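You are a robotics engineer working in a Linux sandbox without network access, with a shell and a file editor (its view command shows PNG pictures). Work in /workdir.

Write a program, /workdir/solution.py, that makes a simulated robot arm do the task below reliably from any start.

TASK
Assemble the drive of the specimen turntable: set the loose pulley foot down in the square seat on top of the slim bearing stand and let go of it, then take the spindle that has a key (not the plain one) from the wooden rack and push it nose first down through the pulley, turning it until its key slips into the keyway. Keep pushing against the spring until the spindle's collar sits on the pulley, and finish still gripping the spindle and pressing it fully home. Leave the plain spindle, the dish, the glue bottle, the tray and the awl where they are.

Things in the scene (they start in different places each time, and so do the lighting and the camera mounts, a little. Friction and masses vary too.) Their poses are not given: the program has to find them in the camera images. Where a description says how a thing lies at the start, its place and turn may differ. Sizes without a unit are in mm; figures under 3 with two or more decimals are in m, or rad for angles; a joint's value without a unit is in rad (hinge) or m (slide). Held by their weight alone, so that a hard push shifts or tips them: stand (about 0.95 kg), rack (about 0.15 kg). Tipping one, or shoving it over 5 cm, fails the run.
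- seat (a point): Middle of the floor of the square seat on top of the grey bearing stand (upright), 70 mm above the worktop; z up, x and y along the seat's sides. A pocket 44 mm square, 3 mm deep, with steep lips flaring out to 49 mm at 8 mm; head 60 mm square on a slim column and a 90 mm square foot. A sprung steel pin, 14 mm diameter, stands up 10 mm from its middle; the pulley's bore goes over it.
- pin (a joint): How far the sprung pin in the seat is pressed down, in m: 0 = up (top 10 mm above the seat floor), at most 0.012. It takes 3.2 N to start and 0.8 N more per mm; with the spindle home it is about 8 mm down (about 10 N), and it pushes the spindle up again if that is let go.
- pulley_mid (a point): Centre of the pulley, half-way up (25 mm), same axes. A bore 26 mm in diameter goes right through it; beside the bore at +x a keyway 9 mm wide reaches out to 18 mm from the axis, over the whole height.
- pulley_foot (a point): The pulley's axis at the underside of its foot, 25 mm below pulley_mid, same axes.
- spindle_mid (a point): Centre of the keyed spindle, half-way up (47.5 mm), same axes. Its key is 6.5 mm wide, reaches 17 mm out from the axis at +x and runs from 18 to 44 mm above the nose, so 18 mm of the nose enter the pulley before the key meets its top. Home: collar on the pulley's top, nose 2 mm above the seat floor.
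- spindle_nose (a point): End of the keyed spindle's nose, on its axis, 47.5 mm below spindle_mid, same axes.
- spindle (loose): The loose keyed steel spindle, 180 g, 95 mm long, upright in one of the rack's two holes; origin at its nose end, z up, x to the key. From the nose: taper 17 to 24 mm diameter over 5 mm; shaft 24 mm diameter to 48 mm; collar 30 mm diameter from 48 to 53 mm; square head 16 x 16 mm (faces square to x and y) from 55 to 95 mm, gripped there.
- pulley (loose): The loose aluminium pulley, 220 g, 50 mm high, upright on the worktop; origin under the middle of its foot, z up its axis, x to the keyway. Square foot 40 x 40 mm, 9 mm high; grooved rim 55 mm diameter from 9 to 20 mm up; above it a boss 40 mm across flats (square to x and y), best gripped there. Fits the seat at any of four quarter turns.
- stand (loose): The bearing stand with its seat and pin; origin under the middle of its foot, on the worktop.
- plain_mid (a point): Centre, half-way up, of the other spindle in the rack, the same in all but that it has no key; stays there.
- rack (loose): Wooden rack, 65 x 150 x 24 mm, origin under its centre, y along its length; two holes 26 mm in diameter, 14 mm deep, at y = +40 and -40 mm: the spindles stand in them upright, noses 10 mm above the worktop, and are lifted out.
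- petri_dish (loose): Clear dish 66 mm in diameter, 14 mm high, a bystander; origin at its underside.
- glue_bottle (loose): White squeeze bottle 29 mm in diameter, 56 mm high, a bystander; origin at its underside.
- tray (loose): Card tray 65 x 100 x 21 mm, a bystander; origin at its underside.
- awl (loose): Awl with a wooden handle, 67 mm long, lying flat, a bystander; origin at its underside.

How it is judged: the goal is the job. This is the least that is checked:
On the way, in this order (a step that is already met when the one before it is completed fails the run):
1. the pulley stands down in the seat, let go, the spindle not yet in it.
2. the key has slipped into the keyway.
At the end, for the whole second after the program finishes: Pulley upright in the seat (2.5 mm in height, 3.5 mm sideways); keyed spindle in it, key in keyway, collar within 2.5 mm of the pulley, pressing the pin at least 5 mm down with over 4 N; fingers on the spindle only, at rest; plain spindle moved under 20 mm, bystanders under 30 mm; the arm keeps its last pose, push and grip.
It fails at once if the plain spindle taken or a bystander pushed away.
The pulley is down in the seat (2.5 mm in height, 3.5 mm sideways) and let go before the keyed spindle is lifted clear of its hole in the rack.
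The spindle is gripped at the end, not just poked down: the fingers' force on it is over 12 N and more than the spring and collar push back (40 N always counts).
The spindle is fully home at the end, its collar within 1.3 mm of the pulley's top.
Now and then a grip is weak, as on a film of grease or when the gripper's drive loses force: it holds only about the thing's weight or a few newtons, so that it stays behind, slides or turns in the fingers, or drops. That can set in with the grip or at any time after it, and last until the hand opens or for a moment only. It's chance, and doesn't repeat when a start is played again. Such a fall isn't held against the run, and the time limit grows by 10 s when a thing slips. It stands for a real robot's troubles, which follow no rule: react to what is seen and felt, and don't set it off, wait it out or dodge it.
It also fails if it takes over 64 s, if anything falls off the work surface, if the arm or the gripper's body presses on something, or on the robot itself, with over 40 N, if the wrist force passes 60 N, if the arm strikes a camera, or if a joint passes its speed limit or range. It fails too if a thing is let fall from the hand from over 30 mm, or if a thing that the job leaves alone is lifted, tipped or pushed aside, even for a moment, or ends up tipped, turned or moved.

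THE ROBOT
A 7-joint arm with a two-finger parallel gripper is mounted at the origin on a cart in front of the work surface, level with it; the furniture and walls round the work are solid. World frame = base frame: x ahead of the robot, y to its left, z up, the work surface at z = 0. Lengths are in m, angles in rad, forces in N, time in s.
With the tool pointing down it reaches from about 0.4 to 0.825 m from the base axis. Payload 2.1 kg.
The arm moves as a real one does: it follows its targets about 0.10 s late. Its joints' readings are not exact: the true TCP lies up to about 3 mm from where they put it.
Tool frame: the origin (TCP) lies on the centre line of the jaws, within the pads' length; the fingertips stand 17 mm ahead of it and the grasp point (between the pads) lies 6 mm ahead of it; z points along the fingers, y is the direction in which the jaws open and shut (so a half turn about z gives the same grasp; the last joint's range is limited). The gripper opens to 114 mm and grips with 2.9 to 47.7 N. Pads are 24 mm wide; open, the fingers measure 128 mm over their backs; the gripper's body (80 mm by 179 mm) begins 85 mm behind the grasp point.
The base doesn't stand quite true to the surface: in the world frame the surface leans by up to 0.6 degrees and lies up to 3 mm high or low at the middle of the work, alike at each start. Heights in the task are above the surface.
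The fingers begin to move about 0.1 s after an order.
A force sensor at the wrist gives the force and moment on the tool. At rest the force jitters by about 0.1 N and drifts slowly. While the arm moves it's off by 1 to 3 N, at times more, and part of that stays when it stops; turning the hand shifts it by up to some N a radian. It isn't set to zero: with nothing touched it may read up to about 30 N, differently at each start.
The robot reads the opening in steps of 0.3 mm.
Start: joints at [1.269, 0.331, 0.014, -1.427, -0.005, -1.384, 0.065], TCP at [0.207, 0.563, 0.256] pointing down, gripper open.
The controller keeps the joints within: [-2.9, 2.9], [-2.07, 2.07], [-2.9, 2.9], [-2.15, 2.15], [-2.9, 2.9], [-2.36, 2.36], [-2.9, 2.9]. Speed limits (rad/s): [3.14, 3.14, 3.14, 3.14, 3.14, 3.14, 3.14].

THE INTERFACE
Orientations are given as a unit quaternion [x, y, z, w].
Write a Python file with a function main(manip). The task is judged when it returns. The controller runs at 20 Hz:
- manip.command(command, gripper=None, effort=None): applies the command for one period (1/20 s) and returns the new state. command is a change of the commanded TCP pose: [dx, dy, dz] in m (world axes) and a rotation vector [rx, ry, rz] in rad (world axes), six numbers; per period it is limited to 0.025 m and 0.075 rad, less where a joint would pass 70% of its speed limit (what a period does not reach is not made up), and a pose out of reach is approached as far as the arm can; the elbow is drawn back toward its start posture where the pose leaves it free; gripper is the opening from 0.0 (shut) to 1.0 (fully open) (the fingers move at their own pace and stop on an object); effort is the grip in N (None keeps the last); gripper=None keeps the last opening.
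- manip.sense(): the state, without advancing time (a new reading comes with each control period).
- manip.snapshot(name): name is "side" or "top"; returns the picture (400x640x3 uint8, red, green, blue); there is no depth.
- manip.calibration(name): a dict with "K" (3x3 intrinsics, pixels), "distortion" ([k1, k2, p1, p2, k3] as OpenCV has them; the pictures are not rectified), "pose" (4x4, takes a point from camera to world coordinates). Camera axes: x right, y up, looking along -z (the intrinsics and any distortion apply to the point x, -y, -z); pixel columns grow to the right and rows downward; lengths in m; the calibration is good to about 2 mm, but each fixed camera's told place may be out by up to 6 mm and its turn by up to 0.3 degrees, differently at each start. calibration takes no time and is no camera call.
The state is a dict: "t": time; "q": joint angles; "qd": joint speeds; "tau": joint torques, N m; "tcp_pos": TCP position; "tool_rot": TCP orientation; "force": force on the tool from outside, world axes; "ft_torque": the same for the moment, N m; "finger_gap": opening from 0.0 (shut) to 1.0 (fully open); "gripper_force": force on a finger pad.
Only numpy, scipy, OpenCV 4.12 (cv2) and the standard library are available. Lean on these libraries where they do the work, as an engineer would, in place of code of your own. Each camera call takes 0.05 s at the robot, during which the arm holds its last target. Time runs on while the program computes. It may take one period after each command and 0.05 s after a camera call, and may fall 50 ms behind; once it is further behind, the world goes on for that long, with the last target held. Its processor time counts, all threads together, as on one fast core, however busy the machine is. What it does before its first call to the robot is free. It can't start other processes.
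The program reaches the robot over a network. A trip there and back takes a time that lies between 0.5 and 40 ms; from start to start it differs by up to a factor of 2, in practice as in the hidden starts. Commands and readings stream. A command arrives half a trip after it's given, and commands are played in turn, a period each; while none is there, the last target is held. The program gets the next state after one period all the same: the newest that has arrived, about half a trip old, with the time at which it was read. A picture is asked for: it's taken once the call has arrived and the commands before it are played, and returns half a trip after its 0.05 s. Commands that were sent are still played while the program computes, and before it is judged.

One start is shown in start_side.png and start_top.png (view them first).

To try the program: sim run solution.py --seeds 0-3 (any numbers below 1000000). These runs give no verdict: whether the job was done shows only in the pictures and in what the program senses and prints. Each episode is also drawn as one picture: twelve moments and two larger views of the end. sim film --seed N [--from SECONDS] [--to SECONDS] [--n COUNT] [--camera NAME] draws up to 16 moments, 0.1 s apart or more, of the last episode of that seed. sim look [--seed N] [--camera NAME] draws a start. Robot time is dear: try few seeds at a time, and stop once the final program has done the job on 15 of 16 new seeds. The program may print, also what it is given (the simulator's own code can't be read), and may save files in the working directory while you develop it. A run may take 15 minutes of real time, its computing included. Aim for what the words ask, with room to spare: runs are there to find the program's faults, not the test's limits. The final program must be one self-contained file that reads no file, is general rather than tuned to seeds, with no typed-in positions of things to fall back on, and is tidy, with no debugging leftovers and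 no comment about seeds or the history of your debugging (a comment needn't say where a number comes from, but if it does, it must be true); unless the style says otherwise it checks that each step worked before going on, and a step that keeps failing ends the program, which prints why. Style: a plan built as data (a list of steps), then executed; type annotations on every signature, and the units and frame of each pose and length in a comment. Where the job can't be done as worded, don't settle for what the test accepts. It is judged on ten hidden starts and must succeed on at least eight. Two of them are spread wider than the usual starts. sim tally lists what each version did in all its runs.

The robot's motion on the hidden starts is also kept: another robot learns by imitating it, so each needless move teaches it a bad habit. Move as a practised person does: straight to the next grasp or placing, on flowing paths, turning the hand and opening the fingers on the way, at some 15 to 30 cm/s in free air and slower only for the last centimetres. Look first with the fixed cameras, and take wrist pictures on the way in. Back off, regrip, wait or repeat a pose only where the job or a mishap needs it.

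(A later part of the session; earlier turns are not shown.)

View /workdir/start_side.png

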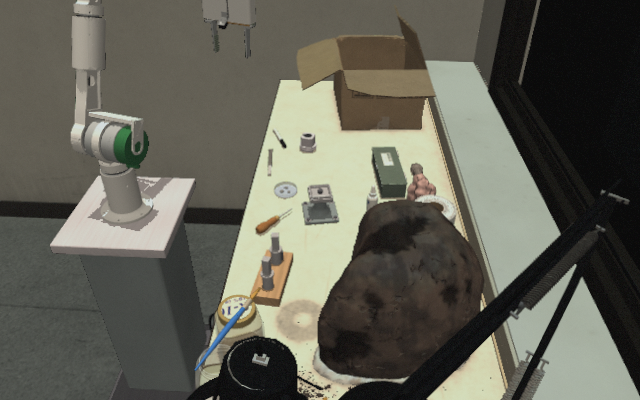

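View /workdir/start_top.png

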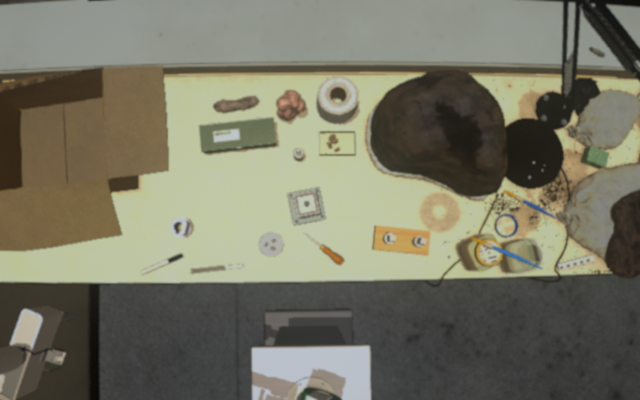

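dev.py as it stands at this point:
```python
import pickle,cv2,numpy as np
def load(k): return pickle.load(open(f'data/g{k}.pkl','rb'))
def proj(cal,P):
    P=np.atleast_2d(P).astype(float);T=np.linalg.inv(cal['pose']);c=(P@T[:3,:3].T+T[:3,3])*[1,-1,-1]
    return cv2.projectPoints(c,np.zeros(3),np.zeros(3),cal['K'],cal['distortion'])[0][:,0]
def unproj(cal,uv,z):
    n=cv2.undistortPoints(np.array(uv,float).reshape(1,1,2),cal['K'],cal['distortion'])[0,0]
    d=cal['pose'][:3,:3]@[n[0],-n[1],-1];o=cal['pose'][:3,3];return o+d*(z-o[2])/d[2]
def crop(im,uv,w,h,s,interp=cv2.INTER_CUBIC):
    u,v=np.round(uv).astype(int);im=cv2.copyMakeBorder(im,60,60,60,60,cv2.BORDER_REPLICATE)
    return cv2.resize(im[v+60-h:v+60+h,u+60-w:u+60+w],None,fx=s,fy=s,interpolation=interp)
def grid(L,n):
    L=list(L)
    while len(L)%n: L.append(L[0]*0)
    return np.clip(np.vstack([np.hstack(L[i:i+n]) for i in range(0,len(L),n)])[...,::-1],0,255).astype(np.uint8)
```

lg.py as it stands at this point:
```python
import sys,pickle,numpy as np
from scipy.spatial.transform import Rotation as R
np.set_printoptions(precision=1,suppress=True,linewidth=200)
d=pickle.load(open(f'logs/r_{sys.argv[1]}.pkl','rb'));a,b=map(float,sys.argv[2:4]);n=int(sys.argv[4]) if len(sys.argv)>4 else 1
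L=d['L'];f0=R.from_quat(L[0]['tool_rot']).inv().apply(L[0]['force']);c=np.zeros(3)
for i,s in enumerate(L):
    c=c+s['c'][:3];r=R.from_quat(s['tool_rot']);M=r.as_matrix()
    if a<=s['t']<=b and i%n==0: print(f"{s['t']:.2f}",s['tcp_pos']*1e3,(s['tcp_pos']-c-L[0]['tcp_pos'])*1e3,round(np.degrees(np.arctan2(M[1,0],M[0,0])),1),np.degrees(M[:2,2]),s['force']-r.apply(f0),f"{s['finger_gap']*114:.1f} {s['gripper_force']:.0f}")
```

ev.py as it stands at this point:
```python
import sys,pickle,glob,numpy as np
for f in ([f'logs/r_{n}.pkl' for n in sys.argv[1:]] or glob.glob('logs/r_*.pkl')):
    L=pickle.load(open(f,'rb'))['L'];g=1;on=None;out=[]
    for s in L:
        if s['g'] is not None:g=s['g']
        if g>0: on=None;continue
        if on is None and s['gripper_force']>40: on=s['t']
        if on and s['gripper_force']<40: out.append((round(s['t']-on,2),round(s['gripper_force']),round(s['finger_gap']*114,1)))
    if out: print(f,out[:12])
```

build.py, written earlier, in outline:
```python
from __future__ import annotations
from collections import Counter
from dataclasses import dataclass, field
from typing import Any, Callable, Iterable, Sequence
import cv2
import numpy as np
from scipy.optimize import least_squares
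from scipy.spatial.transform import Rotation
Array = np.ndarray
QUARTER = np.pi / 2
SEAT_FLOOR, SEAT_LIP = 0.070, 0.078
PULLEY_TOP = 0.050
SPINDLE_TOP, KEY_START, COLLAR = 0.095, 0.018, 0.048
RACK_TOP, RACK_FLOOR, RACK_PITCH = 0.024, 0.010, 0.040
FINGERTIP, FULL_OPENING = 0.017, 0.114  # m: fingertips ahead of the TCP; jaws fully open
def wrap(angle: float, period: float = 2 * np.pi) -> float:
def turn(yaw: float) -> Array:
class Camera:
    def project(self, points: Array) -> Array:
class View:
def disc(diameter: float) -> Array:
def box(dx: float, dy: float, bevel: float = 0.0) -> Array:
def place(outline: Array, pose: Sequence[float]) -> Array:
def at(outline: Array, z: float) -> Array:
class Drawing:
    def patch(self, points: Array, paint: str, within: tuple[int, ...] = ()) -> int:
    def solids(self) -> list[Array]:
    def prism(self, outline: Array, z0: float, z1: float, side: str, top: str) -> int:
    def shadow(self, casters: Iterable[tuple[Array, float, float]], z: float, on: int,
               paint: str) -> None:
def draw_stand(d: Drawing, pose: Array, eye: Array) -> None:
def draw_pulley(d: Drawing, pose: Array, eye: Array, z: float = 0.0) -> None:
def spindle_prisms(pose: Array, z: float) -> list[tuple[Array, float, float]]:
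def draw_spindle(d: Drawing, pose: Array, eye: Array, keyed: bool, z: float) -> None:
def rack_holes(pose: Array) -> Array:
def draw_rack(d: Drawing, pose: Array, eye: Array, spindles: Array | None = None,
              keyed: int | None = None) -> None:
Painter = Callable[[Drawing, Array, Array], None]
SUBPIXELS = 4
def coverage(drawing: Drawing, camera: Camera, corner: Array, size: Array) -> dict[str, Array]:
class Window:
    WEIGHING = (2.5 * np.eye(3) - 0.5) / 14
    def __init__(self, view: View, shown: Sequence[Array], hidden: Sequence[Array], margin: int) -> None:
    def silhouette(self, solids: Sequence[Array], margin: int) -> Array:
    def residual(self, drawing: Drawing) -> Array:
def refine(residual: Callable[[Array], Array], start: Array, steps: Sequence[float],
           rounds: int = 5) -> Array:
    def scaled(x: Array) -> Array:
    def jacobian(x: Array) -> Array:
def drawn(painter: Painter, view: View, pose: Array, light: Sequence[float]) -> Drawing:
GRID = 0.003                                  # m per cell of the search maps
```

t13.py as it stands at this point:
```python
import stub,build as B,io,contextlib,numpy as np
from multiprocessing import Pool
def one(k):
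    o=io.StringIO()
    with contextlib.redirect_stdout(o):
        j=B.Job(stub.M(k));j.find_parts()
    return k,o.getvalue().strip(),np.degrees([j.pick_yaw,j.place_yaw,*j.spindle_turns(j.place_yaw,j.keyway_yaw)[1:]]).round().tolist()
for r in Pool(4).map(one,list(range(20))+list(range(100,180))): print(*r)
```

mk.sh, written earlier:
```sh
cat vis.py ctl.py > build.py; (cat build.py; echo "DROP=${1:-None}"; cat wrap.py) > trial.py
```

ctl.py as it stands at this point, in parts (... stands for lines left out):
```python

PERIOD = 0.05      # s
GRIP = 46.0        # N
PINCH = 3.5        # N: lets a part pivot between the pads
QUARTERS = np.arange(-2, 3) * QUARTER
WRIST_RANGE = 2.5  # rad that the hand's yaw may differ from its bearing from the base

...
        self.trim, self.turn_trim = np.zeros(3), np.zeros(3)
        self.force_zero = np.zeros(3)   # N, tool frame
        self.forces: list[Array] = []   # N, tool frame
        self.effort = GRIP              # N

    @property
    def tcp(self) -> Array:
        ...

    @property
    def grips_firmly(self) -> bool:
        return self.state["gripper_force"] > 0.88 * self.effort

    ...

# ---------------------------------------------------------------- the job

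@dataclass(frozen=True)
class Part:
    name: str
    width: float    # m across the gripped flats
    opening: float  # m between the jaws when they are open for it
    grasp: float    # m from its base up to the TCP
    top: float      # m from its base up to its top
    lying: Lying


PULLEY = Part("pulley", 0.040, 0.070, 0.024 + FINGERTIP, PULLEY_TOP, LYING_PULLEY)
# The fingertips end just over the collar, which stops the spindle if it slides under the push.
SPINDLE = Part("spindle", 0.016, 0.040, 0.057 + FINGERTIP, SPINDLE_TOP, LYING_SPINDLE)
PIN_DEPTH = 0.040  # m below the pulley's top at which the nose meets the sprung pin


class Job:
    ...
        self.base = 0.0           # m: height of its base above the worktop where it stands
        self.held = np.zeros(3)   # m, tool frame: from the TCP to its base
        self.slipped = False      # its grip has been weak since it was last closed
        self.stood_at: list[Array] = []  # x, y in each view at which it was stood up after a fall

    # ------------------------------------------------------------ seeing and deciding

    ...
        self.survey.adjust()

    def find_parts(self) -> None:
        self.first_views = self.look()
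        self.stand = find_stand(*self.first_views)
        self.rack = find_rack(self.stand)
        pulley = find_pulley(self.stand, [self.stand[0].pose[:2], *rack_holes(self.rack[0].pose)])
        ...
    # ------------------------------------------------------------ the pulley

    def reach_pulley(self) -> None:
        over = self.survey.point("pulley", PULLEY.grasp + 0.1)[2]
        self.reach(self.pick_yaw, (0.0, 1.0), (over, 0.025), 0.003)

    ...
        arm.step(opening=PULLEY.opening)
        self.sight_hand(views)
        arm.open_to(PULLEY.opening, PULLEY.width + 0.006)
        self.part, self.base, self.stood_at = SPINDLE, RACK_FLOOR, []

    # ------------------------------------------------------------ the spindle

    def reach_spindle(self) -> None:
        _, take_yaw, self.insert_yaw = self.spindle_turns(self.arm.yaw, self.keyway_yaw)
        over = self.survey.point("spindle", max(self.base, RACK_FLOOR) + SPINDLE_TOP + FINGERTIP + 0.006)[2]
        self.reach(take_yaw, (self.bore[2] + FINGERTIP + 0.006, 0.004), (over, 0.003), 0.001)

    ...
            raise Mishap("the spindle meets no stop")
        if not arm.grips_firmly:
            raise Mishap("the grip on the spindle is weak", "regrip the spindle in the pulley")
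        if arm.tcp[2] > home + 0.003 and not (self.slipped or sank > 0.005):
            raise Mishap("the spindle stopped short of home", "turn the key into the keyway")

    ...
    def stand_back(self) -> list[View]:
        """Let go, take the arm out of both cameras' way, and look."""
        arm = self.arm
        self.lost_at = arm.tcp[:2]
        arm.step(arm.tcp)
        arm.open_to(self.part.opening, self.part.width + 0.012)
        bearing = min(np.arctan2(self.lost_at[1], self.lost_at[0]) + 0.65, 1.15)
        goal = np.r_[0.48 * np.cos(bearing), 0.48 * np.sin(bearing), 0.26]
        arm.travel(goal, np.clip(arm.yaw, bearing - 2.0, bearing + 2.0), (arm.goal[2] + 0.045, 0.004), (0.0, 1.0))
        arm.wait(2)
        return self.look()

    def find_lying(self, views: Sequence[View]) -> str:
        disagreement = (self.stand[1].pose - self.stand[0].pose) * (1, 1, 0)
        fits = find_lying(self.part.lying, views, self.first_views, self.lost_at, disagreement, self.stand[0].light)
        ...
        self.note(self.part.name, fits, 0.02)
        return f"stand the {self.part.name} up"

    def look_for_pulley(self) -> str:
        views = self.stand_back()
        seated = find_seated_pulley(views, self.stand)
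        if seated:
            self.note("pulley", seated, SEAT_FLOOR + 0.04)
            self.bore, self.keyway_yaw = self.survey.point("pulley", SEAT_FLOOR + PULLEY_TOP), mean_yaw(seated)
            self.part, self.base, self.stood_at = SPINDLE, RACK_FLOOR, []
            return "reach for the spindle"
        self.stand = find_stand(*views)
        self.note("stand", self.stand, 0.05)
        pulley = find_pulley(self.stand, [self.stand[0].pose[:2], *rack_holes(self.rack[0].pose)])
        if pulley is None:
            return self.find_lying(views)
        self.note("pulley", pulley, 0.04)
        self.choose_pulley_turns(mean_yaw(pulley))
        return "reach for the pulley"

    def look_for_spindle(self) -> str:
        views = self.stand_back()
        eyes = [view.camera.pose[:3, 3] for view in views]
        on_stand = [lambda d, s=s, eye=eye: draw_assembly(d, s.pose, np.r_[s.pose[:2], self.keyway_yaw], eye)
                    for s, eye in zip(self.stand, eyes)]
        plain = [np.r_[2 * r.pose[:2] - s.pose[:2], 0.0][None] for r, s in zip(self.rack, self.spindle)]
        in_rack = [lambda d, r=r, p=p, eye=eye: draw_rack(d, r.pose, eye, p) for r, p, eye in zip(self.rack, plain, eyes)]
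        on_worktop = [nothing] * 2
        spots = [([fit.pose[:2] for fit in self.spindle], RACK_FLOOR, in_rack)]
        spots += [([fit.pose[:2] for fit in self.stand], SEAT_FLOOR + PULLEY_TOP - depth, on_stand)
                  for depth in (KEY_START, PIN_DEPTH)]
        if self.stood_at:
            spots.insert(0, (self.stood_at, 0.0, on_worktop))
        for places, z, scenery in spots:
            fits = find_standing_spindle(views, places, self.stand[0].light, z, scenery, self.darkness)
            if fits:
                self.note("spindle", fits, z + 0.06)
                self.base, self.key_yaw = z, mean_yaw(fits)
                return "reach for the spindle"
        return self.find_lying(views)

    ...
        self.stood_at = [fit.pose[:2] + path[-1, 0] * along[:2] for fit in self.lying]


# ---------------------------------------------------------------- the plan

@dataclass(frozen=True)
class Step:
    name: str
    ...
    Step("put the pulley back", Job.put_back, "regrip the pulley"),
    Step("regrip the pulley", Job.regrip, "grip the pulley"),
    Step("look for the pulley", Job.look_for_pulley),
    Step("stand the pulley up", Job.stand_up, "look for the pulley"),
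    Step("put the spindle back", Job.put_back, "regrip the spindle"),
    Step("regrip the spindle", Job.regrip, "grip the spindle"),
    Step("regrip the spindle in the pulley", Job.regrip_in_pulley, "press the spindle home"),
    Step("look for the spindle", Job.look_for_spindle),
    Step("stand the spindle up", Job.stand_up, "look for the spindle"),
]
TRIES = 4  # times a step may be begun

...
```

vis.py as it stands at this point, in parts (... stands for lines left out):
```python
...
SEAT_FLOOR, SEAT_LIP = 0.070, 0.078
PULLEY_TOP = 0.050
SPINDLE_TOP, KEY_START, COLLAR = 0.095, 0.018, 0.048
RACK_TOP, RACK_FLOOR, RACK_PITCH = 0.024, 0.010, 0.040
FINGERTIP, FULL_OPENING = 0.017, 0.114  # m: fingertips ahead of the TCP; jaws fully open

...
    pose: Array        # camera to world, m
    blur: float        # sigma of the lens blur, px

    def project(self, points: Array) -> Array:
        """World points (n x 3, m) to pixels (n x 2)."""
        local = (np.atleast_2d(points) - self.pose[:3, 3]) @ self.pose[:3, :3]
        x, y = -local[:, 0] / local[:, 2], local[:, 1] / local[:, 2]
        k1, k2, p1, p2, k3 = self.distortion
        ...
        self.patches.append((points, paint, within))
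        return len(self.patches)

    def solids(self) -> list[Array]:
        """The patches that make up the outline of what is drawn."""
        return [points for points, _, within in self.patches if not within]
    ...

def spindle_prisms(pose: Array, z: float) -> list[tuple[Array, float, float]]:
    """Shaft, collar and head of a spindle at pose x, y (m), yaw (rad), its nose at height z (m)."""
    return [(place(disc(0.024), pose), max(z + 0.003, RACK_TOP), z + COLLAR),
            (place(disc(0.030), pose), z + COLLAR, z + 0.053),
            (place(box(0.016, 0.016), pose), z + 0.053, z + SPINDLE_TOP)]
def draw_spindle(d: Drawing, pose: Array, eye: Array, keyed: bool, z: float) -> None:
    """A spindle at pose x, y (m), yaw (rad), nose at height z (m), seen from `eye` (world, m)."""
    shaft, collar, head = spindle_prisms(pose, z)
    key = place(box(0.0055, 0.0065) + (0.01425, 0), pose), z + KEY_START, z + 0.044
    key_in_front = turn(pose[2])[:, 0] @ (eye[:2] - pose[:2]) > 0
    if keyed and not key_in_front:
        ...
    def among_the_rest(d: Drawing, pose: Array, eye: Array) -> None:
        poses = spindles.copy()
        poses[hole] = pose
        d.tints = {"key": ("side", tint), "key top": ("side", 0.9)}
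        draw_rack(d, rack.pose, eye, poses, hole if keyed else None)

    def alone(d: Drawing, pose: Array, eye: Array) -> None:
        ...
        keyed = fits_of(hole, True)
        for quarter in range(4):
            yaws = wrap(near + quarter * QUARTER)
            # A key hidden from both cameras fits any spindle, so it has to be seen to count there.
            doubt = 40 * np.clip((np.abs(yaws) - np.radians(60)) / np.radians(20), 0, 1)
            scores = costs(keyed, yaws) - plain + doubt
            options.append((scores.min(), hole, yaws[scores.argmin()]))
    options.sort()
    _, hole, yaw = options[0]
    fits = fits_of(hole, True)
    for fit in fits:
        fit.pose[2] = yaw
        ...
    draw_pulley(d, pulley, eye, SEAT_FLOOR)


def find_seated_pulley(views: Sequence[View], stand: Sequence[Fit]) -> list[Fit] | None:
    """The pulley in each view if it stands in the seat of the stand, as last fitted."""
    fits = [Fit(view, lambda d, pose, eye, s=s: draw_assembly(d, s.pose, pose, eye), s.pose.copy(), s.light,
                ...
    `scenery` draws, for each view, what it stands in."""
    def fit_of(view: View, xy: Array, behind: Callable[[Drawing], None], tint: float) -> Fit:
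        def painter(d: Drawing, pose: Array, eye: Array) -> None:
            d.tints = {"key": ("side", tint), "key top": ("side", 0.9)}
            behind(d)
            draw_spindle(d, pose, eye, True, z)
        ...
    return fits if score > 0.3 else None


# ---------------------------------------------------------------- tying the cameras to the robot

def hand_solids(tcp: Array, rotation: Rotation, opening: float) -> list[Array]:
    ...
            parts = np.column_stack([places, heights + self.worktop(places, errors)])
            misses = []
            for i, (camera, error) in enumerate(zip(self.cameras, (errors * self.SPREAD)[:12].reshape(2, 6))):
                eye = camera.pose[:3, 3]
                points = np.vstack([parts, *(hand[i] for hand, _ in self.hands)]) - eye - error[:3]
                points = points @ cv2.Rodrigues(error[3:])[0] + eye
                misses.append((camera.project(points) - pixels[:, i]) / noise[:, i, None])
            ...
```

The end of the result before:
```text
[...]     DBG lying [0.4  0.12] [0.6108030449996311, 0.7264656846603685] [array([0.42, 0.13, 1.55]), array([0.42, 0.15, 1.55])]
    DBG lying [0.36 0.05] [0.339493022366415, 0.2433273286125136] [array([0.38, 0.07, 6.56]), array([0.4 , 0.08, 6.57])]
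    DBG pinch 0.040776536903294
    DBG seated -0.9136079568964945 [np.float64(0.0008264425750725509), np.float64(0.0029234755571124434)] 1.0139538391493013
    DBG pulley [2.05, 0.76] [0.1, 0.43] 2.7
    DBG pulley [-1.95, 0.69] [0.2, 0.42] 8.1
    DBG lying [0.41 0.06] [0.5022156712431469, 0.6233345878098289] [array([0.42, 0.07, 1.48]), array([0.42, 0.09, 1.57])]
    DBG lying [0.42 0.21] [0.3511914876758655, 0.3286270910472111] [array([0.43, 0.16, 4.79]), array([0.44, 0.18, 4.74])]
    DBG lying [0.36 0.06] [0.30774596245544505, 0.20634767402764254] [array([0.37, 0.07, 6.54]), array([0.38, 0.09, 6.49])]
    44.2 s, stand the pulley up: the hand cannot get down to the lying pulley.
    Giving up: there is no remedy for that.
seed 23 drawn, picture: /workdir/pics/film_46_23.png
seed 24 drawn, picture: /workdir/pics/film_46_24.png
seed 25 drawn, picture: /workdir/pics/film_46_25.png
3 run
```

```bash
cd /workdir; cat > pv.py <<'E'
import sys
from dev import *
A=[]
for a in sys.argv[1:]:
    n,i=a.split(':');i=int(i);P=pickle.load(open(f'logs/r_{n}.pkl','rb'))['P']
    A.append(np.hstack([cv2.resize(P[i][2][120:300,150:480],None,fx=2,fy=2,interpolation=cv2.INTER_CUBIC),cv2.resize(P[i+1][2][130:310,225:385],None,fx=2,fy=2,interpolation=cv2.INTER_CUBIC)]))
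cv2.imwrite('pics/s.png',grid(A,2))
E
mkdir -p keep; cp logs/r_{5d086,b5df0,18587,c8bb8,32305,9540a}.pkl keep/; python pv.py 5d086:8 b5df0:8 b5df0:-2 18587:8 c8bb8:4 32305:4 9540a:4 9540a:6; sim film --seed 25 --from 10.5 --to 16.5 --n 12 --camera side
```

View /workdir/pics/s.png

```text
picture: /workdir/pics/part_0_25.png
```

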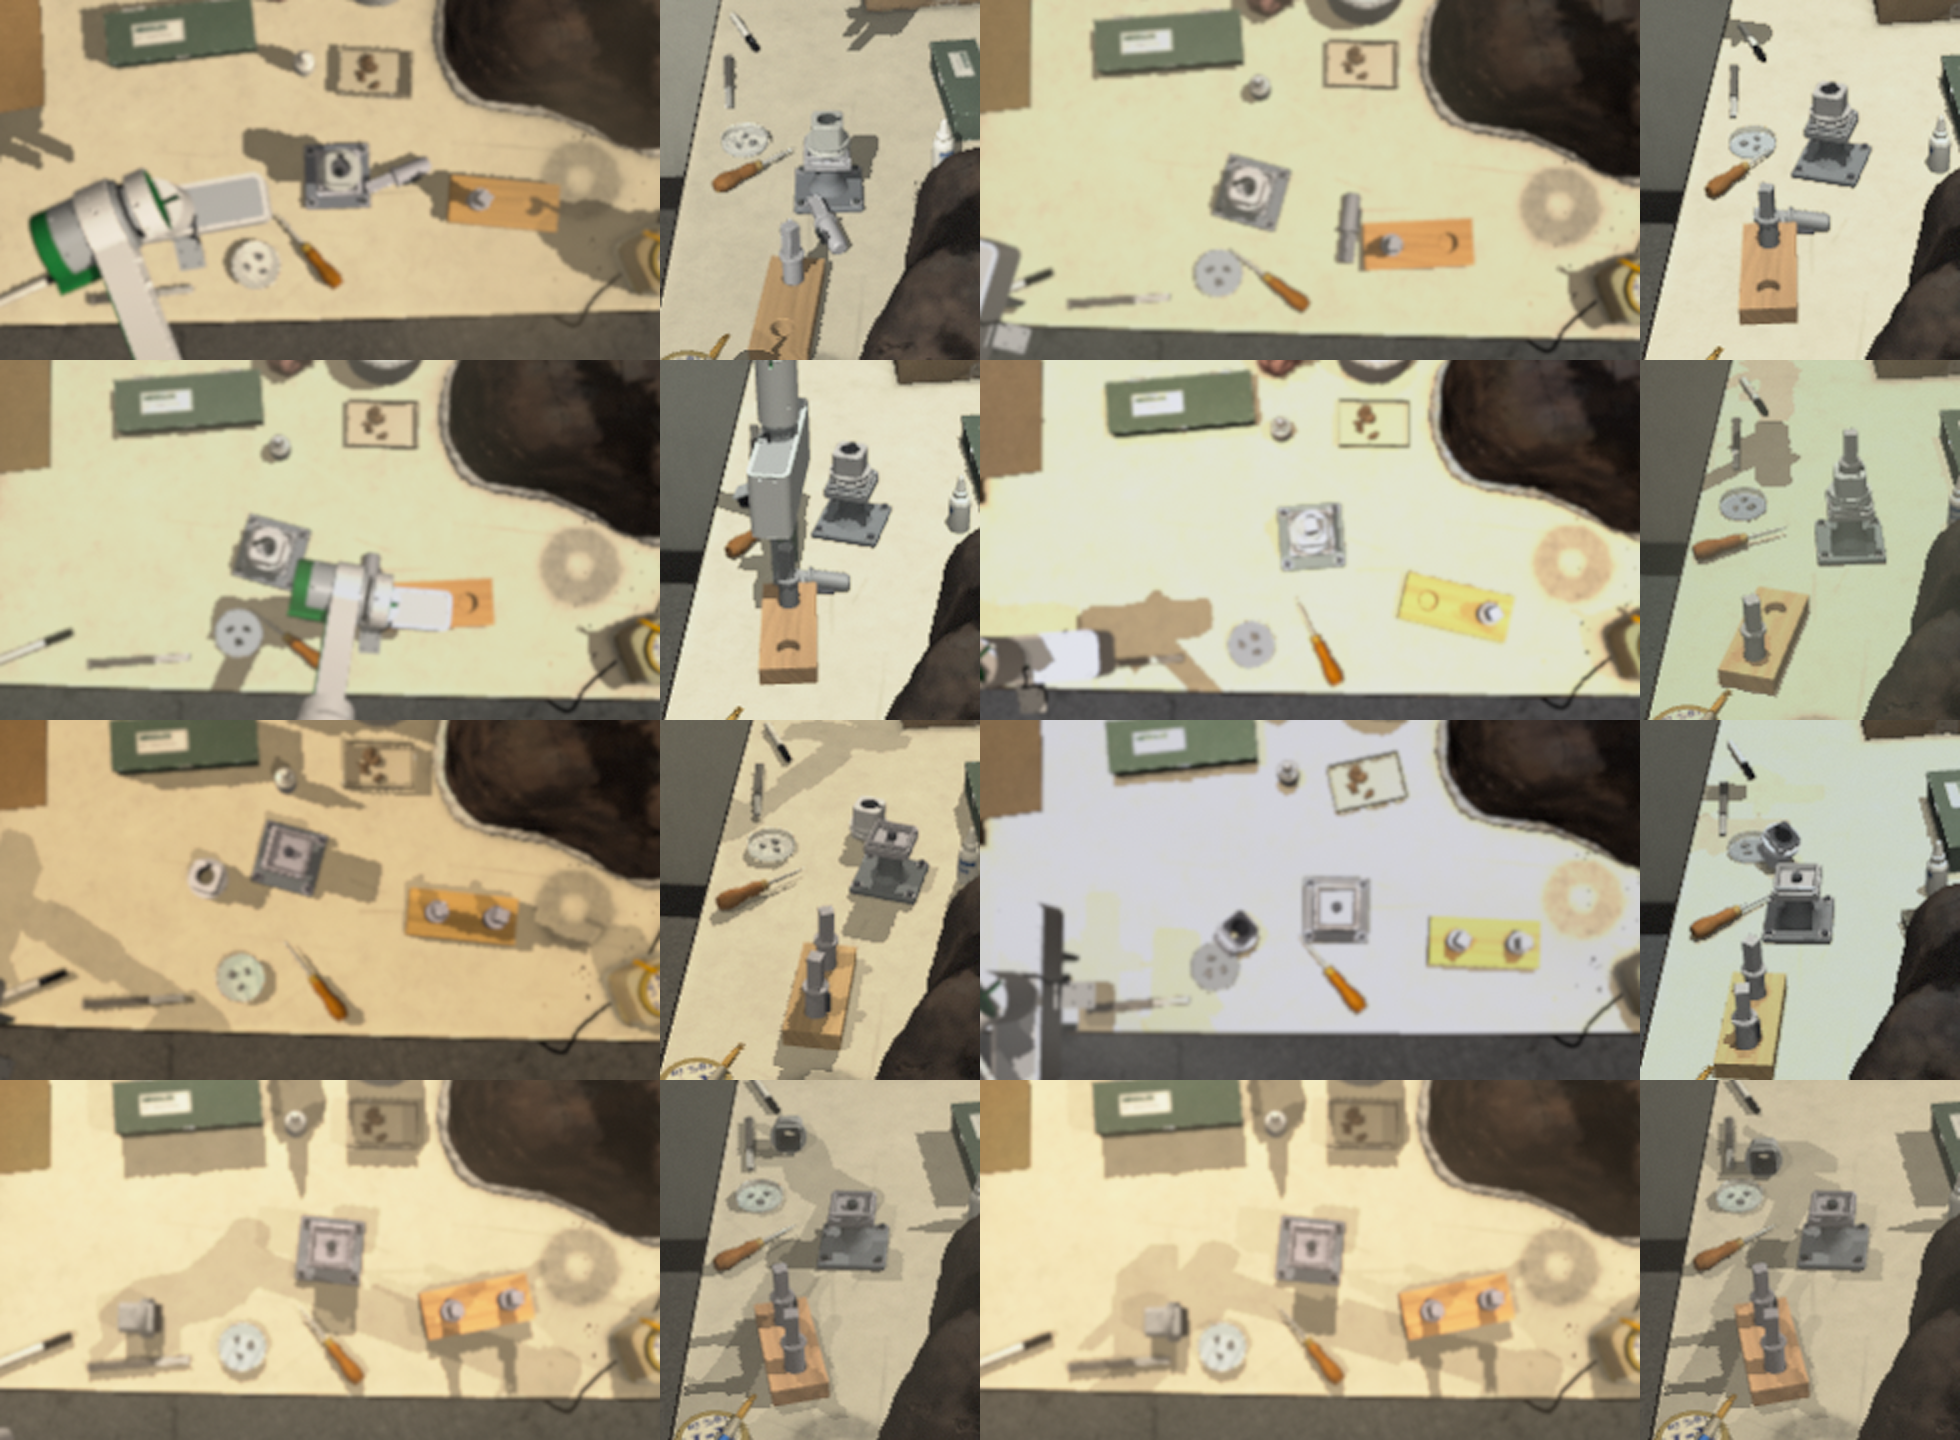

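```bash
cd /workdir; python lg.py 9540a 11.5 17 2; python ev.py 2>/dev/null | cut -c1-150;  python -c "
import build as B,numpy as np
print((B.LYING_PULLEY.path()[::3]*1e3).round(1).T,(B.LYING_SPINDLE.path()[::3]*1e3).round(1).T)"
```

View /workdir/pics/part_0_25.png

```text
11.56 [424.4 262.3  88.6] [ 3.4 -0.1  9.2] 90.1 [-0.   0.5] [-1.8 -1.2  1.7] 64.0 0
11.66 [423.8 262.2  83.9] [ 2.8 -0.1  9.4] 90.1 [-0.1  0.5] [-2.  -0.3  0.8] 64.0 0
11.76 [423.6 262.1  78.6] [ 2.6 -0.3  9.2] 90.0 [-0.1  0.4] [-1.6 -0.5  1.1] 64.0 0
11.86 [423.6 261.9  73.5] [ 2.6 -0.4  9.1] 90.0 [-0.1  0.4] [-2.5 -0.7  0.5] 64.0 0
11.96 [423.6 261.9  68.4] [ 2.6 -0.5  9. ] 90.0 [-0.1  0.4] [-1.7  0.2  0.7] 64.0 0
12.06 [423.6 261.8  63.4] [ 2.6 -0.5  9. ] 90.0 [-0.1  0.4] [-2.  -1.   0.1] 64.0 0
12.16 [423.6 261.8  58.4] [ 2.6 -0.5  9. ] 90.0 [-0.1  0.4] [-1.6 -0.3  0.5] 64.0 0
12.26 [423.6 261.8  53.4] [ 2.6 -0.5  9. ] 90.0 [-0.1  0.4] [-2.9 -0.5  0.1] 64.0 0
12.36 [423.6 261.8  48.4] [ 2.6 -0.5  8.8] 90.0 [-0.1  0.4] [-1.5 -1.2  0.6] 64.0 0
12.46 [423.6 261.8  43.8] [ 2.6 -0.6  8.1] 90.0 [-0.1  0.4] [-2.2 -1.  -0.1] 64.0 0
12.56 [423.6 261.8  39.9] [ 2.6 -0.6  7.5] 90.0 [-0.1  0.4] [-1.7 -0.8  0.8] 64.0 0
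12.66 [423.6 261.8  36.7] [ 2.6 -0.5  7.1] 90.0 [-0.1  0.4] [-2.3 -0.9  0.1] 64.0 0
12.76 [423.6 261.8  34. ] [ 2.6 -0.5  6.7] 90.0 [-0.1  0.4] [-1.8 -1.3  0.1] 64.0 0
12.86 [423.6 261.8  31.7] [ 2.6 -0.5  6.4] 90.0 [-0.1  0.4] [-2.  -0.9  0.8] 64.0 0
12.96 [423.6 261.8  29.9] [ 2.6 -0.5  5.4] 90.0 [-0.1  0.4] [-2.4 -0.9 -0.1] 64.0 0
13.06 [423.6 261.8  29.1] [ 2.5 -0.6  4.7] 90.0 [-0.1  0.4] [-2.1 -0.6  0.1] 64.0 0
13.16 [423.6 261.8  29.1] [ 2.6 -0.5  4.7] 90.0 [-0.1  0.4] [-2.2 -0.8 -0. ] 61.2 0
13.26 [423.6 261.8  29.1] [ 2.6 -0.5  4.7] 90.0 [-0.1  0.4] [-2.  -0.9  0.2] 49.4 0
13.36 [423.7 261.9  29.1] [ 2.7 -0.4  4.7] 89.9 [-0.1  0.5] [-2.2 -0.3  0.5] 40.5 3
13.46 [423.7 261.9  29.1] [ 2.7 -0.4  4.7] 89.9 [-0.1  0.4] [-2.1 -0.6  0.5] 40.5 3
13.56 [423.7 261.9  29.1] [ 2.7 -0.2  4.4] 89.9 [-0.1  0.4] [-2.1 -0.5  0.5] 40.5 3
13.66 [423.7 261.9  29.1] [2.7 0.5 3.7] 89.9 [-0.1  0.4] [-1.9 -0.4  0.4] 40.5 3
13.76 [423.3 261.6  29.1] [2.3 1.4 2.6] 90.1 [-0.2  0.4] [-1.9 -0.4  0.8] 40.5 3
13.86 [421.9 260.6  29.4] [0.9 2.  1.5] 90.2 [-0.3  0.3] [-2.7 -0.2 -1.7] 40.5 3
13.96 [421.7 258.7  30.8] [0.7 2.3 1.4] 90.2 [-0.3  0.3] [-2.1 -0.6 -2.2] 40.5 3
14.06 [422.1 256.4  32.9] [1.1 2.6 1.2] 90.1 [-0.3  0.4] [-2.1 -0.8 -3. ] 40.2 4
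14.16 [422.6 253.2  35.8] [1.6 2.7 1.5] 90.1 [-0.2  0.4] [-2.2 -1.1 -2.6] 40.2 4
14.26 [423.1 249.7  38.8] [2.1 2.9 2.2] 90.0 [-0.2  0.4] [-1.2 -0.1 -1.8] 40.2 4
14.36 [423.4 245.7  41.3] [2.4 3.2 2.8] 90.0 [-0.1  0.4] [-1.8 -0.1 -1.7] 40.2 4
14.46 [423.5 241.3  43.3] [2.5 3.5 3.3] 90.0 [-0.1  0.4] [-1.8 -0.3 -1.8] 40.2 4
14.56 [423.6 236.6  44.8] [2.6 3.7 3.8] 90.0 [-0.1  0.4] [-2.2  0.  -1.6] 40.2 4
14.66 [423.6 231.7  45.8] [2.6 3.8 3.5] 90.0 [-0.1  0.4] [-2.4 -0.8 -3.3] 40.2 4
14.76 [423.6 226.6  47.1] [2.6 3.9 3.7] 90.0 [-0.1  0.4] [-2.5 -0.4 -3.1] 40.2 4
14.86 [423.6 221.5  48.2] [2.6 3.9 4.3] 90.0 [-0.1  0.4] [-1.6 -0.8 -2.8] 40.2 4
14.96 [423.5 216.4  48.6] [2.5 3.6 4.8] 90.0 [-0.1  0.4] [-1.3  0.3 -1.1] 40.2 4
15.06 [423.3 211.5  48.4] [2.3 3.2 5.2] 90.0 [-0.2  0.4] [-1.3 -0.6 -2.4] 40.2 4
15.16 [423.4 207.2  47.8] [2.4 2.8 5.5] 90.0 [-0.1  0.4] [-1.7 -0.4 -2.1] 40.2 4
15.26 [423.5 203.3  46.9] [2.5 2.3 5.6] 90.0 [-0.1  0.4] [-2.2 -0.6 -2. ] 40.2 4
15.36 [423.5 200.   45.8] [2.5 1.8 5.6] 90.0 [-0.1  0.4] [-2.2 -0.7 -2.1] 40.2 4
15.46 [423.5 197.4  44.7] [2.5 1.2 5.5] 90.0 [-0.1  0.4] [-1.9 -1.  -2.3] 40.2 4
15.56 [423.6 195.5  43.9] [2.6 0.6 5.3] 90.0 [-0.1  0.4] [-1.7 -1.1 -2.5] 40.2 4
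15.66 [423.6 194.4  43.4] [ 2.6 -0.1  5.1] 90.0 [-0.1  0.4] [-2.2 -0.5 -2.5] 40.2 4
15.76 [423.6 194.1  43.3] [ 2.7 -0.5  4.9] 90.0 [-0.1  0.4] [-2.  -0.5 -2.3] 40.2 4
15.86 [423.7 194.1  43.3] [ 2.7 -0.5  4.9] 90.0 [-0.1  0.4] [-2.1 -0.5 -2.1] 40.2 4
15.96 [423.7 194.1  43.3] [ 2.7 -0.4  5. ] 90.0 [-0.1  0.5] [-2.  -0.4 -2.4] 40.2 46
16.06 [423.9 194.1  43.5] [ 2.9 -0.4  5.2] 90.0 [-0.1  0.5] [-2.3 -0.3  1. ] 43.1 0
16.16 [423.9 194.1  43.4] [ 2.9 -0.4  5.1] 89.7 [-0.1  0.5] [-1.6 -0.5 -0.2] 54.8 0
16.26 [423.9 194.1  43.5] [-0.2 -1.8  0.7] 89.7 [-0.1  0.5] [-1.8 -0.3 -0.3] 66.9 0
16.36 [423.9 193.9  45.9] [ 0.2 -1.9  0.6] 89.7 [-0.1  0.4] [-2.4 -0.3 -0.1] 69.5 0
16.46 [424.9 194.1  49.7] [ 1.6 -1.5 -2.2] 89.8 [0.  0.5] [-1.5 -0.  -0.6] 70.1 0
16.56 [425.2 193.7  57.4] [ 2.4 -1.7 -6. ] 89.8 [0.  0.5] [-2.4  0.1 -1.2] 70.1 0
16.66 [425.3 193.4  69.8] [ 4.3 -3.5 -9.8] 89.8 [0.  0.5] [-1.4  0.5 -0.3] 70.1 0
16.76 [423.4 194.2  86.6] [  8.6  -9.  -13.3] 89.6 [0.  0.4] [-2.3 -0.9  2. ] 70.1 0
16.86 [417.4 200.2 107.2] [ 12.5 -13.7 -15.9] 89.4 [-0.   0.4] [-1.9 -0.2  1.2] 70.1 0
16.96 [407.4 211.3 130.6] [ 15.6 -17.  -17.3] 89.4 [-0.1  0.4] [-0.9 -2.2 -0.1] 70.1 0
logs/r_8fe23.pkl [(0.15, 29, 39.9), (0.2, 27, 39.9), (0.25, 27, 39.9), (0.3, 27, 39.9), (0.35, 28, 39.9), (0.4, 28, 39.9), (0.45, 28, 39.9), (0.5, 28,
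logs/r_a7548.pkl [(1.15, 15, 16.1)]
[[  0.   -4.6  -9.9 -16.2 -23.2 -30.6 -38.5 -46.6 -54.8 -62.8]
 [ 22.1  26.4  31.2  35.5  38.6  40.3  42.8  43.8  43.3  41.2]] [[  0.   -3.5  -8.7 -15.3 -23.4 -32.8 -43.2 -54.5 -66.3 -78.5]
 [ 17.1  28.   38.3  47.6  56.3  64.   70.3  74.8  77.6  78.5]]
```

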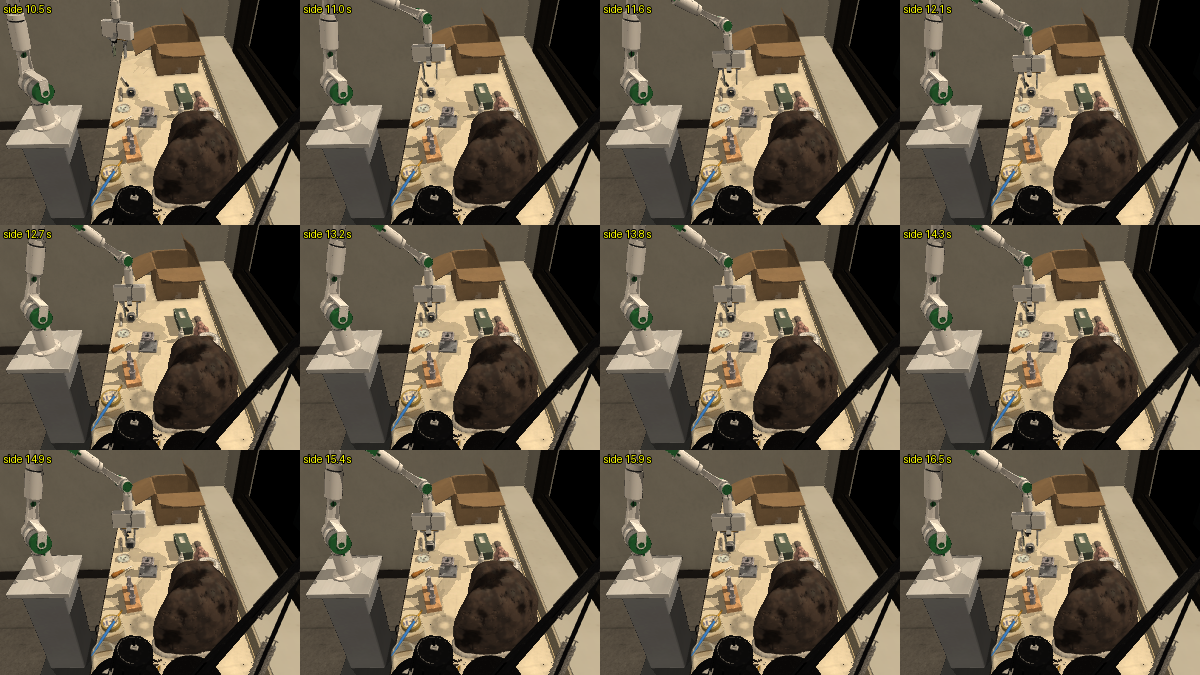

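```bash
cd /workdir; python - <<'E'
from dev import *
from scipy.optimize import least_squares
d=load(0)
# bottle in the earlier zooms of start 0
f=lambda a,s,o:(np.array(a)+.5)/s-.5+o
base=unproj(d['side_cal'],f((905,640),6,(215,100)),0.)
for z in(.07,.08,.09,.1): print(z,(proj(d['side_cal'],[base[0],base[1],z])[0]-(215,100)+.5)*6)
print('seen tip at 910,470')
s=open('vis.py').read()
a=s.index("@dataclass\nclass Lying");b=s.index("# ---------------------------------------------------------------- tying")
s=s[:a]+s[b:]
s=s.replace('''    return [(place(disc(0.024), pose), max(z + 0.003, RACK_TOP), z + COLLAR),''','''    ground = RACK_TOP if z < SEAT_FLOOR else SEAT_FLOOR + PULLEY_TOP  # what it stands in hides the rest
    return [(place(disc(0.024), pose), ground, z + COLLAR),''').replace("pose), z + KEY_START, z + 0.044","pose), max(z + KEY_START, shaft[1]), z + 0.044")
a=s.index("def find_seated_pulley");b=s.index("# ---------------------------------------------------------------- tying")
s=s[:a]+'''def find_pulley_on_stand(views: Sequence[View], stand: Sequence[Fit]) -> list[Fit] | None:
    """The pulley in each view if it is upright on top of the stand, as that was last fitted."""
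    def fit_of(view: View, under: Fit) -> Fit:
        return Fit(view, lambda d, pose, eye: draw_assembly(d, under.pose, pose, eye), under.pose.copy(),
                   under.light, outline=lambda d, pose, eye: draw_pulley(d, pose, eye, SEAT_FLOOR))

    fits = [fit_of(view, under) for view, under in zip(views, stand)]
    for step in (0.004, 0.002):
        shift_together(fits, turns(4, 2 * np.pi))
        for fit in fits:
            shift_together([fit], AROUND * step)
            fit.polish(0.06)
    seen = presence(fits[1], lambda d: draw_stand(d, stand[1].pose, views[1].camera.eye))
    print("DBG seated",seen,[np.linalg.norm(fit.pose[:2] - s.pose[:2]) for fit, s in zip(fits, stand)],fits[1].ratio("dark", "top"))
    return fits if seen > 0.25 and fits[1].ratio("dark", "top") < 0.7 else None


def fit_standing_spindle(view: View, xy: Array, z: float, light: Array, tint: float,
                         scenery: Callable[[Drawing], None]) -> Fit:
    """The keyed spindle at world x, y (m), its nose at height z (m), in what `scenery` draws."""
    def painter(d: Drawing, pose: Array, eye: Array) -> None:
        d.tint_key(tint)
        scenery(d)
        draw_spindle(d, pose, eye, True, z)

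    return Fit(view, painter, np.r_[xy, 0.0], light,
               outline=lambda d, pose, eye: draw_spindle(d, pose, eye, False, z))


def find_spindle_again(views: Sequence[View], rack: Sequence[Fit], in_rack: Sequence[Fit],
                       stand: Sequence[Fit], keyway_yaw: float,
                       darkness: float) -> tuple[list[Fit], float] | None:
    """The keyed spindle in each view and its nose's height (m), if it stands in rack or pulley.

    `rack`, `in_rack` (the spindle) and `stand` are the earlier fits; `keyway_yaw` is in the world (rad)."""
    def rack_scene(i: int) -> Callable[[Drawing], None]:
        plain = np.r_[2 * rack[i].pose[:2] - in_rack[i].pose[:2], 0.0]
        return lambda d: draw_rack(d, rack[i].pose, views[i].camera.eye, plain[None])

    def stand_scene(i: int) -> Callable[[Drawing], None]:
        pulley = np.r_[stand[i].pose[:2], keyway_yaw]
        return lambda d: draw_assembly(d, stand[i].pose, pulley, views[i].camera.eye)

    options = []
    for where, scene, z in [(in_rack, rack_scene, RACK_FLOOR)] + [
            (stand, stand_scene, SEAT_FLOOR + PULLEY_TOP - depth) for depth in (KEY_START, PIN_DEPTH)]:
        fits = [fit_standing_spindle(views[i], where[i].pose[:2], z, where[i].light, tint, scene(i))
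                for i, tint in enumerate(key_tints(darkness))]
        for shifts in (AROUND * 0.003, AROUND * 0.0015, turns(24, 2 * np.pi)):
            shift_together(fits, shifts)
        for fit in fits:
            fit.polish(0.1)
        options.append((presence(fits[1], scene(1)), fits, z))
    print("DBG again",[(round(o[0],2),o[2],np.degrees([f.pose[2] for f in o[1]]).round()) for o in options])
    seen, fits, z = max(options, key=lambda option: option[0])
    return (fits, z) if seen > 0.25 else None


'''+s[b:]
s=s.replace('''    def project(''','''    @property
    def eye(self) -> Array:
        """Where the camera is (world, m)."""
        return self.pose[:3, 3]

    def project(''').replace("view.camera.pose[:3, 3]","view.camera.eye").replace("                eye = camera.pose[:3, 3]\n","                eye = camera.eye\n").replace("(np.atleast_2d(points) - self.pose[:3, 3])","(np.atleast_2d(points) - self.eye)")
s=s.replace('''        d.tints = {"key": ("side", tint), "key top": ("side", 0.9)}\n''','        d.tint_key(tint)\n').replace('''    def solids(self)''','''    def tint_key(self, tint: float) -> None:
        """Tie the dark key's colour to that of the bright steel round it."""
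        self.tints = {"key": ("side", tint), "key top": ("side", 0.9)}

    def solids(self)''')
s=s.replace("RACK_TOP, RACK_FLOOR, RACK","PIN_DEPTH = 0.040  # from the seated pulley's top down to the sprung pin\nRACK_TOP, RACK_FLOOR, RACK",1)
s=s.replace('''            # A key hidden from both cameras fits any spindle, so it has to be seen to count there.
            doubt = 40 * np.clip((np.abs(yaws) - np.radians(60)) / np.radians(20), 0, 1)
''','''            # Keys mostly face across the rack, away from the robot. A key turned out of sight
            # would fit either spindle, so other directions need stronger evidence.
            askew = np.abs(wrap(yaws - wrap(rack[0].pose[2], np.pi)))
            doubt = np.interp(np.degrees(askew), (52, 80), (0, 40))
''').replace("    options.sort()\n","    options.sort()\n    print('DBG key',[(round(a),b,round(c*57.3)) for a,b,c in options[:3]],round(min(a for a,b,c in options if b!=options[0][1])-options[0][0]),round(57.3*(options[0][2]-wrap(rack[0].pose[2], np.pi))))\n")
open('vis.py','w').write(s)

s=open('ctl.py').read()
a=s.index("    def find_lying(");b=s.index("# ---------------------------------------------------------------- the plan")
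s=s[:a]+'''    def look_for_pulley(self) -> str:
        views = self.stand_back()
        pulley, self.base = find_pulley_on_stand(views, self.stand), SEAT_FLOOR
        if pulley:
            self.note("pulley", pulley, SEAT_FLOOR + 0.04)
            above, beside = ((fit.pose - under.pose)[:2] for fit, under in zip(pulley, self.stand))
            # To the side camera a pulley that stands too high seems further off.
            if np.linalg.norm(above) < 0.0038 and np.linalg.norm(beside - above) < 0.004:
                self.bore = self.survey.point("pulley", SEAT_FLOOR + PULLEY_TOP)
                self.keyway_yaw = mean_yaw(pulley)
                self.part, self.base = SPINDLE, RACK_FLOOR
                return "reach for the spindle"
            self.base = SEAT_LIP - 0.002
        else:
            self.stand, self.base = find_stand(*views), 0.0
            pulley = find_pulley(self.stand, [self.stand[0].pose[:2], *rack_holes(self.rack[0].pose)])
            if pulley is None:
                raise Mishap("the pulley has fallen over or is out of sight")
            self.survey.add_part("stand", self.stand, 0.05)
        self.note("pulley", pulley, self.base + 0.04)
        self.choose_pulley_turns(mean_yaw(pulley))
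        return "reach for the pulley"

    def look_for_spindle(self) -> None:
        found = find_spindle_again(self.stand_back(), self.rack, self.spindle, self.stand,
                                   self.keyway_yaw, self.darkness)
        if found is None:
            raise Mishap("the spindle stands neither in the rack nor in the pulley")
        fits, self.base = found
        self.note("spindle", fits, self.base + 0.06)
        # Its key may be hidden now: take the quarter turn nearest to where the key last was.
        last = self.key_yaw if self.base == RACK_FLOOR else self.keyway_yaw
        self.key_yaw = last + wrap(mean_yaw(fits) - last, QUARTER)


'''+s[b:]
s=s.replace("    lying: Lying\n","").replace("    top: float      # m from its base up to its top\n","").replace(", PULLEY_TOP, LYING_PULLEY)",")").replace(", SPINDLE_TOP, LYING_SPINDLE)",")").replace("PIN_DEPTH = 0.040  # m below the pulley's top at which the nose meets the sprung pin\n","")
s=s.replace("PINCH = 3.5        # N: lets a part pivot between the pads\n","").replace("        self.effort = GRIP              # N\n","").replace("self.effort","GRIP")
s=s.replace("        self.stood_at: list[Array] = []  # x, y in each view at which it was stood up after a fall\n","").replace("self.part, self.base, self.stood_at = SPINDLE, RACK_FLOOR, []","self.part, self.base = SPINDLE, RACK_FLOOR")
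s=s.replace('''    Step("stand the pulley up", Job.stand_up, "look for the pulley"),\n''','').replace('''    Step("stand the spindle up", Job.stand_up, "look for the spindle"),\n''','').replace('Job.look_for_spindle)','Job.look_for_spindle, "reach for the spindle")')
s=s.replace("        self.lost_at = arm.tcp[:2]\n","").replace("np.arctan2(self.lost_at[1], self.lost_at[0]) + 0.65, 1.15","np.arctan2(arm.goal[1], arm.goal[0]) + 0.75, 1.15")
s=s.replace("self.first_views","views").replace("max(self.base, RACK_FLOOR)","self.base").replace('"pulley", PULLEY.grasp + 0.1)','"pulley", self.base + PULLEY.grasp + 0.1)')
s=s.replace("and not (self.slipped or sank > 0.005):","and sank < 0.003:")
open('ctl.py','w').write(s)
E
sh mk.sh; cat > t14.py <<'E'
from dev import *
import build as B
from build import *
for n,i in(('5d086',8),('b5df0',8),('18587',8),('32305',4),('c8bb8',4)):
    d=pickle.load(open(f'keep/r_{n}.pkl','rb'));P=d['P'];cams=[Camera(**d['cal'][c],blur=b) for c,b in(('top',.85),('side',.6))]
    vw=lambda i:[View(c,p[2].astype(np.float32)) for c,p in zip(cams,P[i:i+2])]
    print(n);S=find_stand(*vw(0));K=find_rack(S);sp,_=find_keyed_spindle(K,.5);f=find_pulley_on_stand(vw(i),S)
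    if f: print([((a.pose-b.pose)*[1e3,1e3,57]).round(1) for a,b in zip(f,S)])
    find_spindle_again(vw(i),K,sp,S,f[0].pose[2] if f else 0,.5)
E
python t14.py;  OMP_NUM_THREADS=1 python t13.py | grep -o "DBG key.*" | awk '{print $(NF-1),$NF,$0}' | sort -n | awk 'NR<8{print} {if($2>m)m=$2; if($2<n)n=$2} END{print n,m}'
```

```text
0.07 [909.88256387 511.69894966]
0.08 [910.52424093 492.67617894]
0.09 [911.16987832 473.49279442]
0.1 [911.81949556 454.14710126]
seen tip at 910,470
5d086
DBG key [(-12, 0, -35), (-7, 1, 17), (18, 0, 47)] 5 -28
DBG seated 0.5005892893343709 [np.float64(0.0036896494656931114), np.float64(0.003429234576531836)] 0.4245554995984011
[array([  0.7,  -3.6, 358. ]), array([  0.4,  -3.4, 357.4])]
DBG again [(0.48, 0.01, array([325., 330.])), (-0.65, 0.10200000000000001, array([145., 110.])), (-0.6, 0.08000000000000002, array([-15.,   0.]))]
b5df0
DBG key [(-80, 1, 26), (43, 0, -93), (43, 0, 87)] 123 22
DBG seated 0.7790245150202191 [np.float64(0.0012966273066972753), np.float64(0.0009539481784886647)] 0.2531500443567427
[array([-1.3, -0.3,  0.8]), array([-0.9, -0.2,  1.4])]
DBG again [(-1.37, 0.01, array([269., 270.])), (-2.36, 0.10200000000000001, array([54., 62.])), (-2.57, 0.08000000000000002, array([50., 42.]))]
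18587
DBG key [(-66, 0, 12), (46, 1, -65), (49, 0, 102)] 112 25
DBG seated 0.5703629957711996 [np.float64(0.0016703375919061984), np.float64(0.0008501752233180661)] 0.5629358082755309
[array([-0.6,  1.5, 90.1]), array([-0.8,  0.1, 89.6])]
DBG again [(-0.85, 0.01, array([297., 301.])), (0.35, 0.10200000000000001, array([111.,  93.])), (0.83, 0.08000000000000002, array([345., 351.]))]
32305
DBG key [(-118, 1, 10), (30, 0, 65), (39, 1, 100)] 148 12
DBG seated -0.006888143142376846 [np.float64(0.007924137649366138), np.float64(0.009183946605568427)] 0.514209622385806
DBG again [(0.7, 0.01, array([4., 4.])), (0.16, 0.10200000000000001, array([269., 255.])), (0.29, 0.08000000000000002, array([180., 190.]))]
c8bb8
DBG key [(-117, 1, -15), (39, 0, 104), (45, 1, 76)] 156 -10
DBG seated 0.019575118588670448 [np.float64(0.004040169953442783), np.float64(0.012260432666062233)] 0.8571537280702373
DBG again [(0.7, 0.01, array([350., 346.])), (0.02, 0.10200000000000001, array([75., 72.])), (-0.01, 0.08000000000000002, array([173., 180.]))]
-89.0, -78.0] DBG key [(-69, 1, 2), (48, 1, 92), (48, 0, -88)] 118 -6 [14.0, -78.0, -89.0, -78.0]
-80.0, -17.0] DBG key [(-84, 1, 11), (23, 0, -54), (44, 1, 101)] 107 2 [42.0, -17.0, -80.0, -17.0]
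-79.0, 0.0] DBG key [(-93, 1, 11), (31, 0, -62), (68, 1, 101)] 124 5 [15.0, -90.0, -79.0, 0.0]
-79.0, 3.0] DBG key [(-24, 1, 11), (24, 0, -63), (45, 1, 101)] 47 5 [16.0, -87.0, -79.0, 3.0]
-69.0, -106.0] DBG key [(-131, 1, 22), (26, 0, -57), (62, 0, 123)] 156 14 [36.0, 74.0, -69.0, -106.0]
-68.0, -98.0] DBG key [(-96, 1, 20), (5, 0, 46), (8, 0, -44)] 101 28 [72.0, -8.0, -68.0, -98.0]
-63.0, -5.0] DBG key [(-25, 1, 25), (-8, 0, -41), (12, 0, 49)] 17 31 [-1.0, -5.0, -63.0, -5.0]
 99.0]
```

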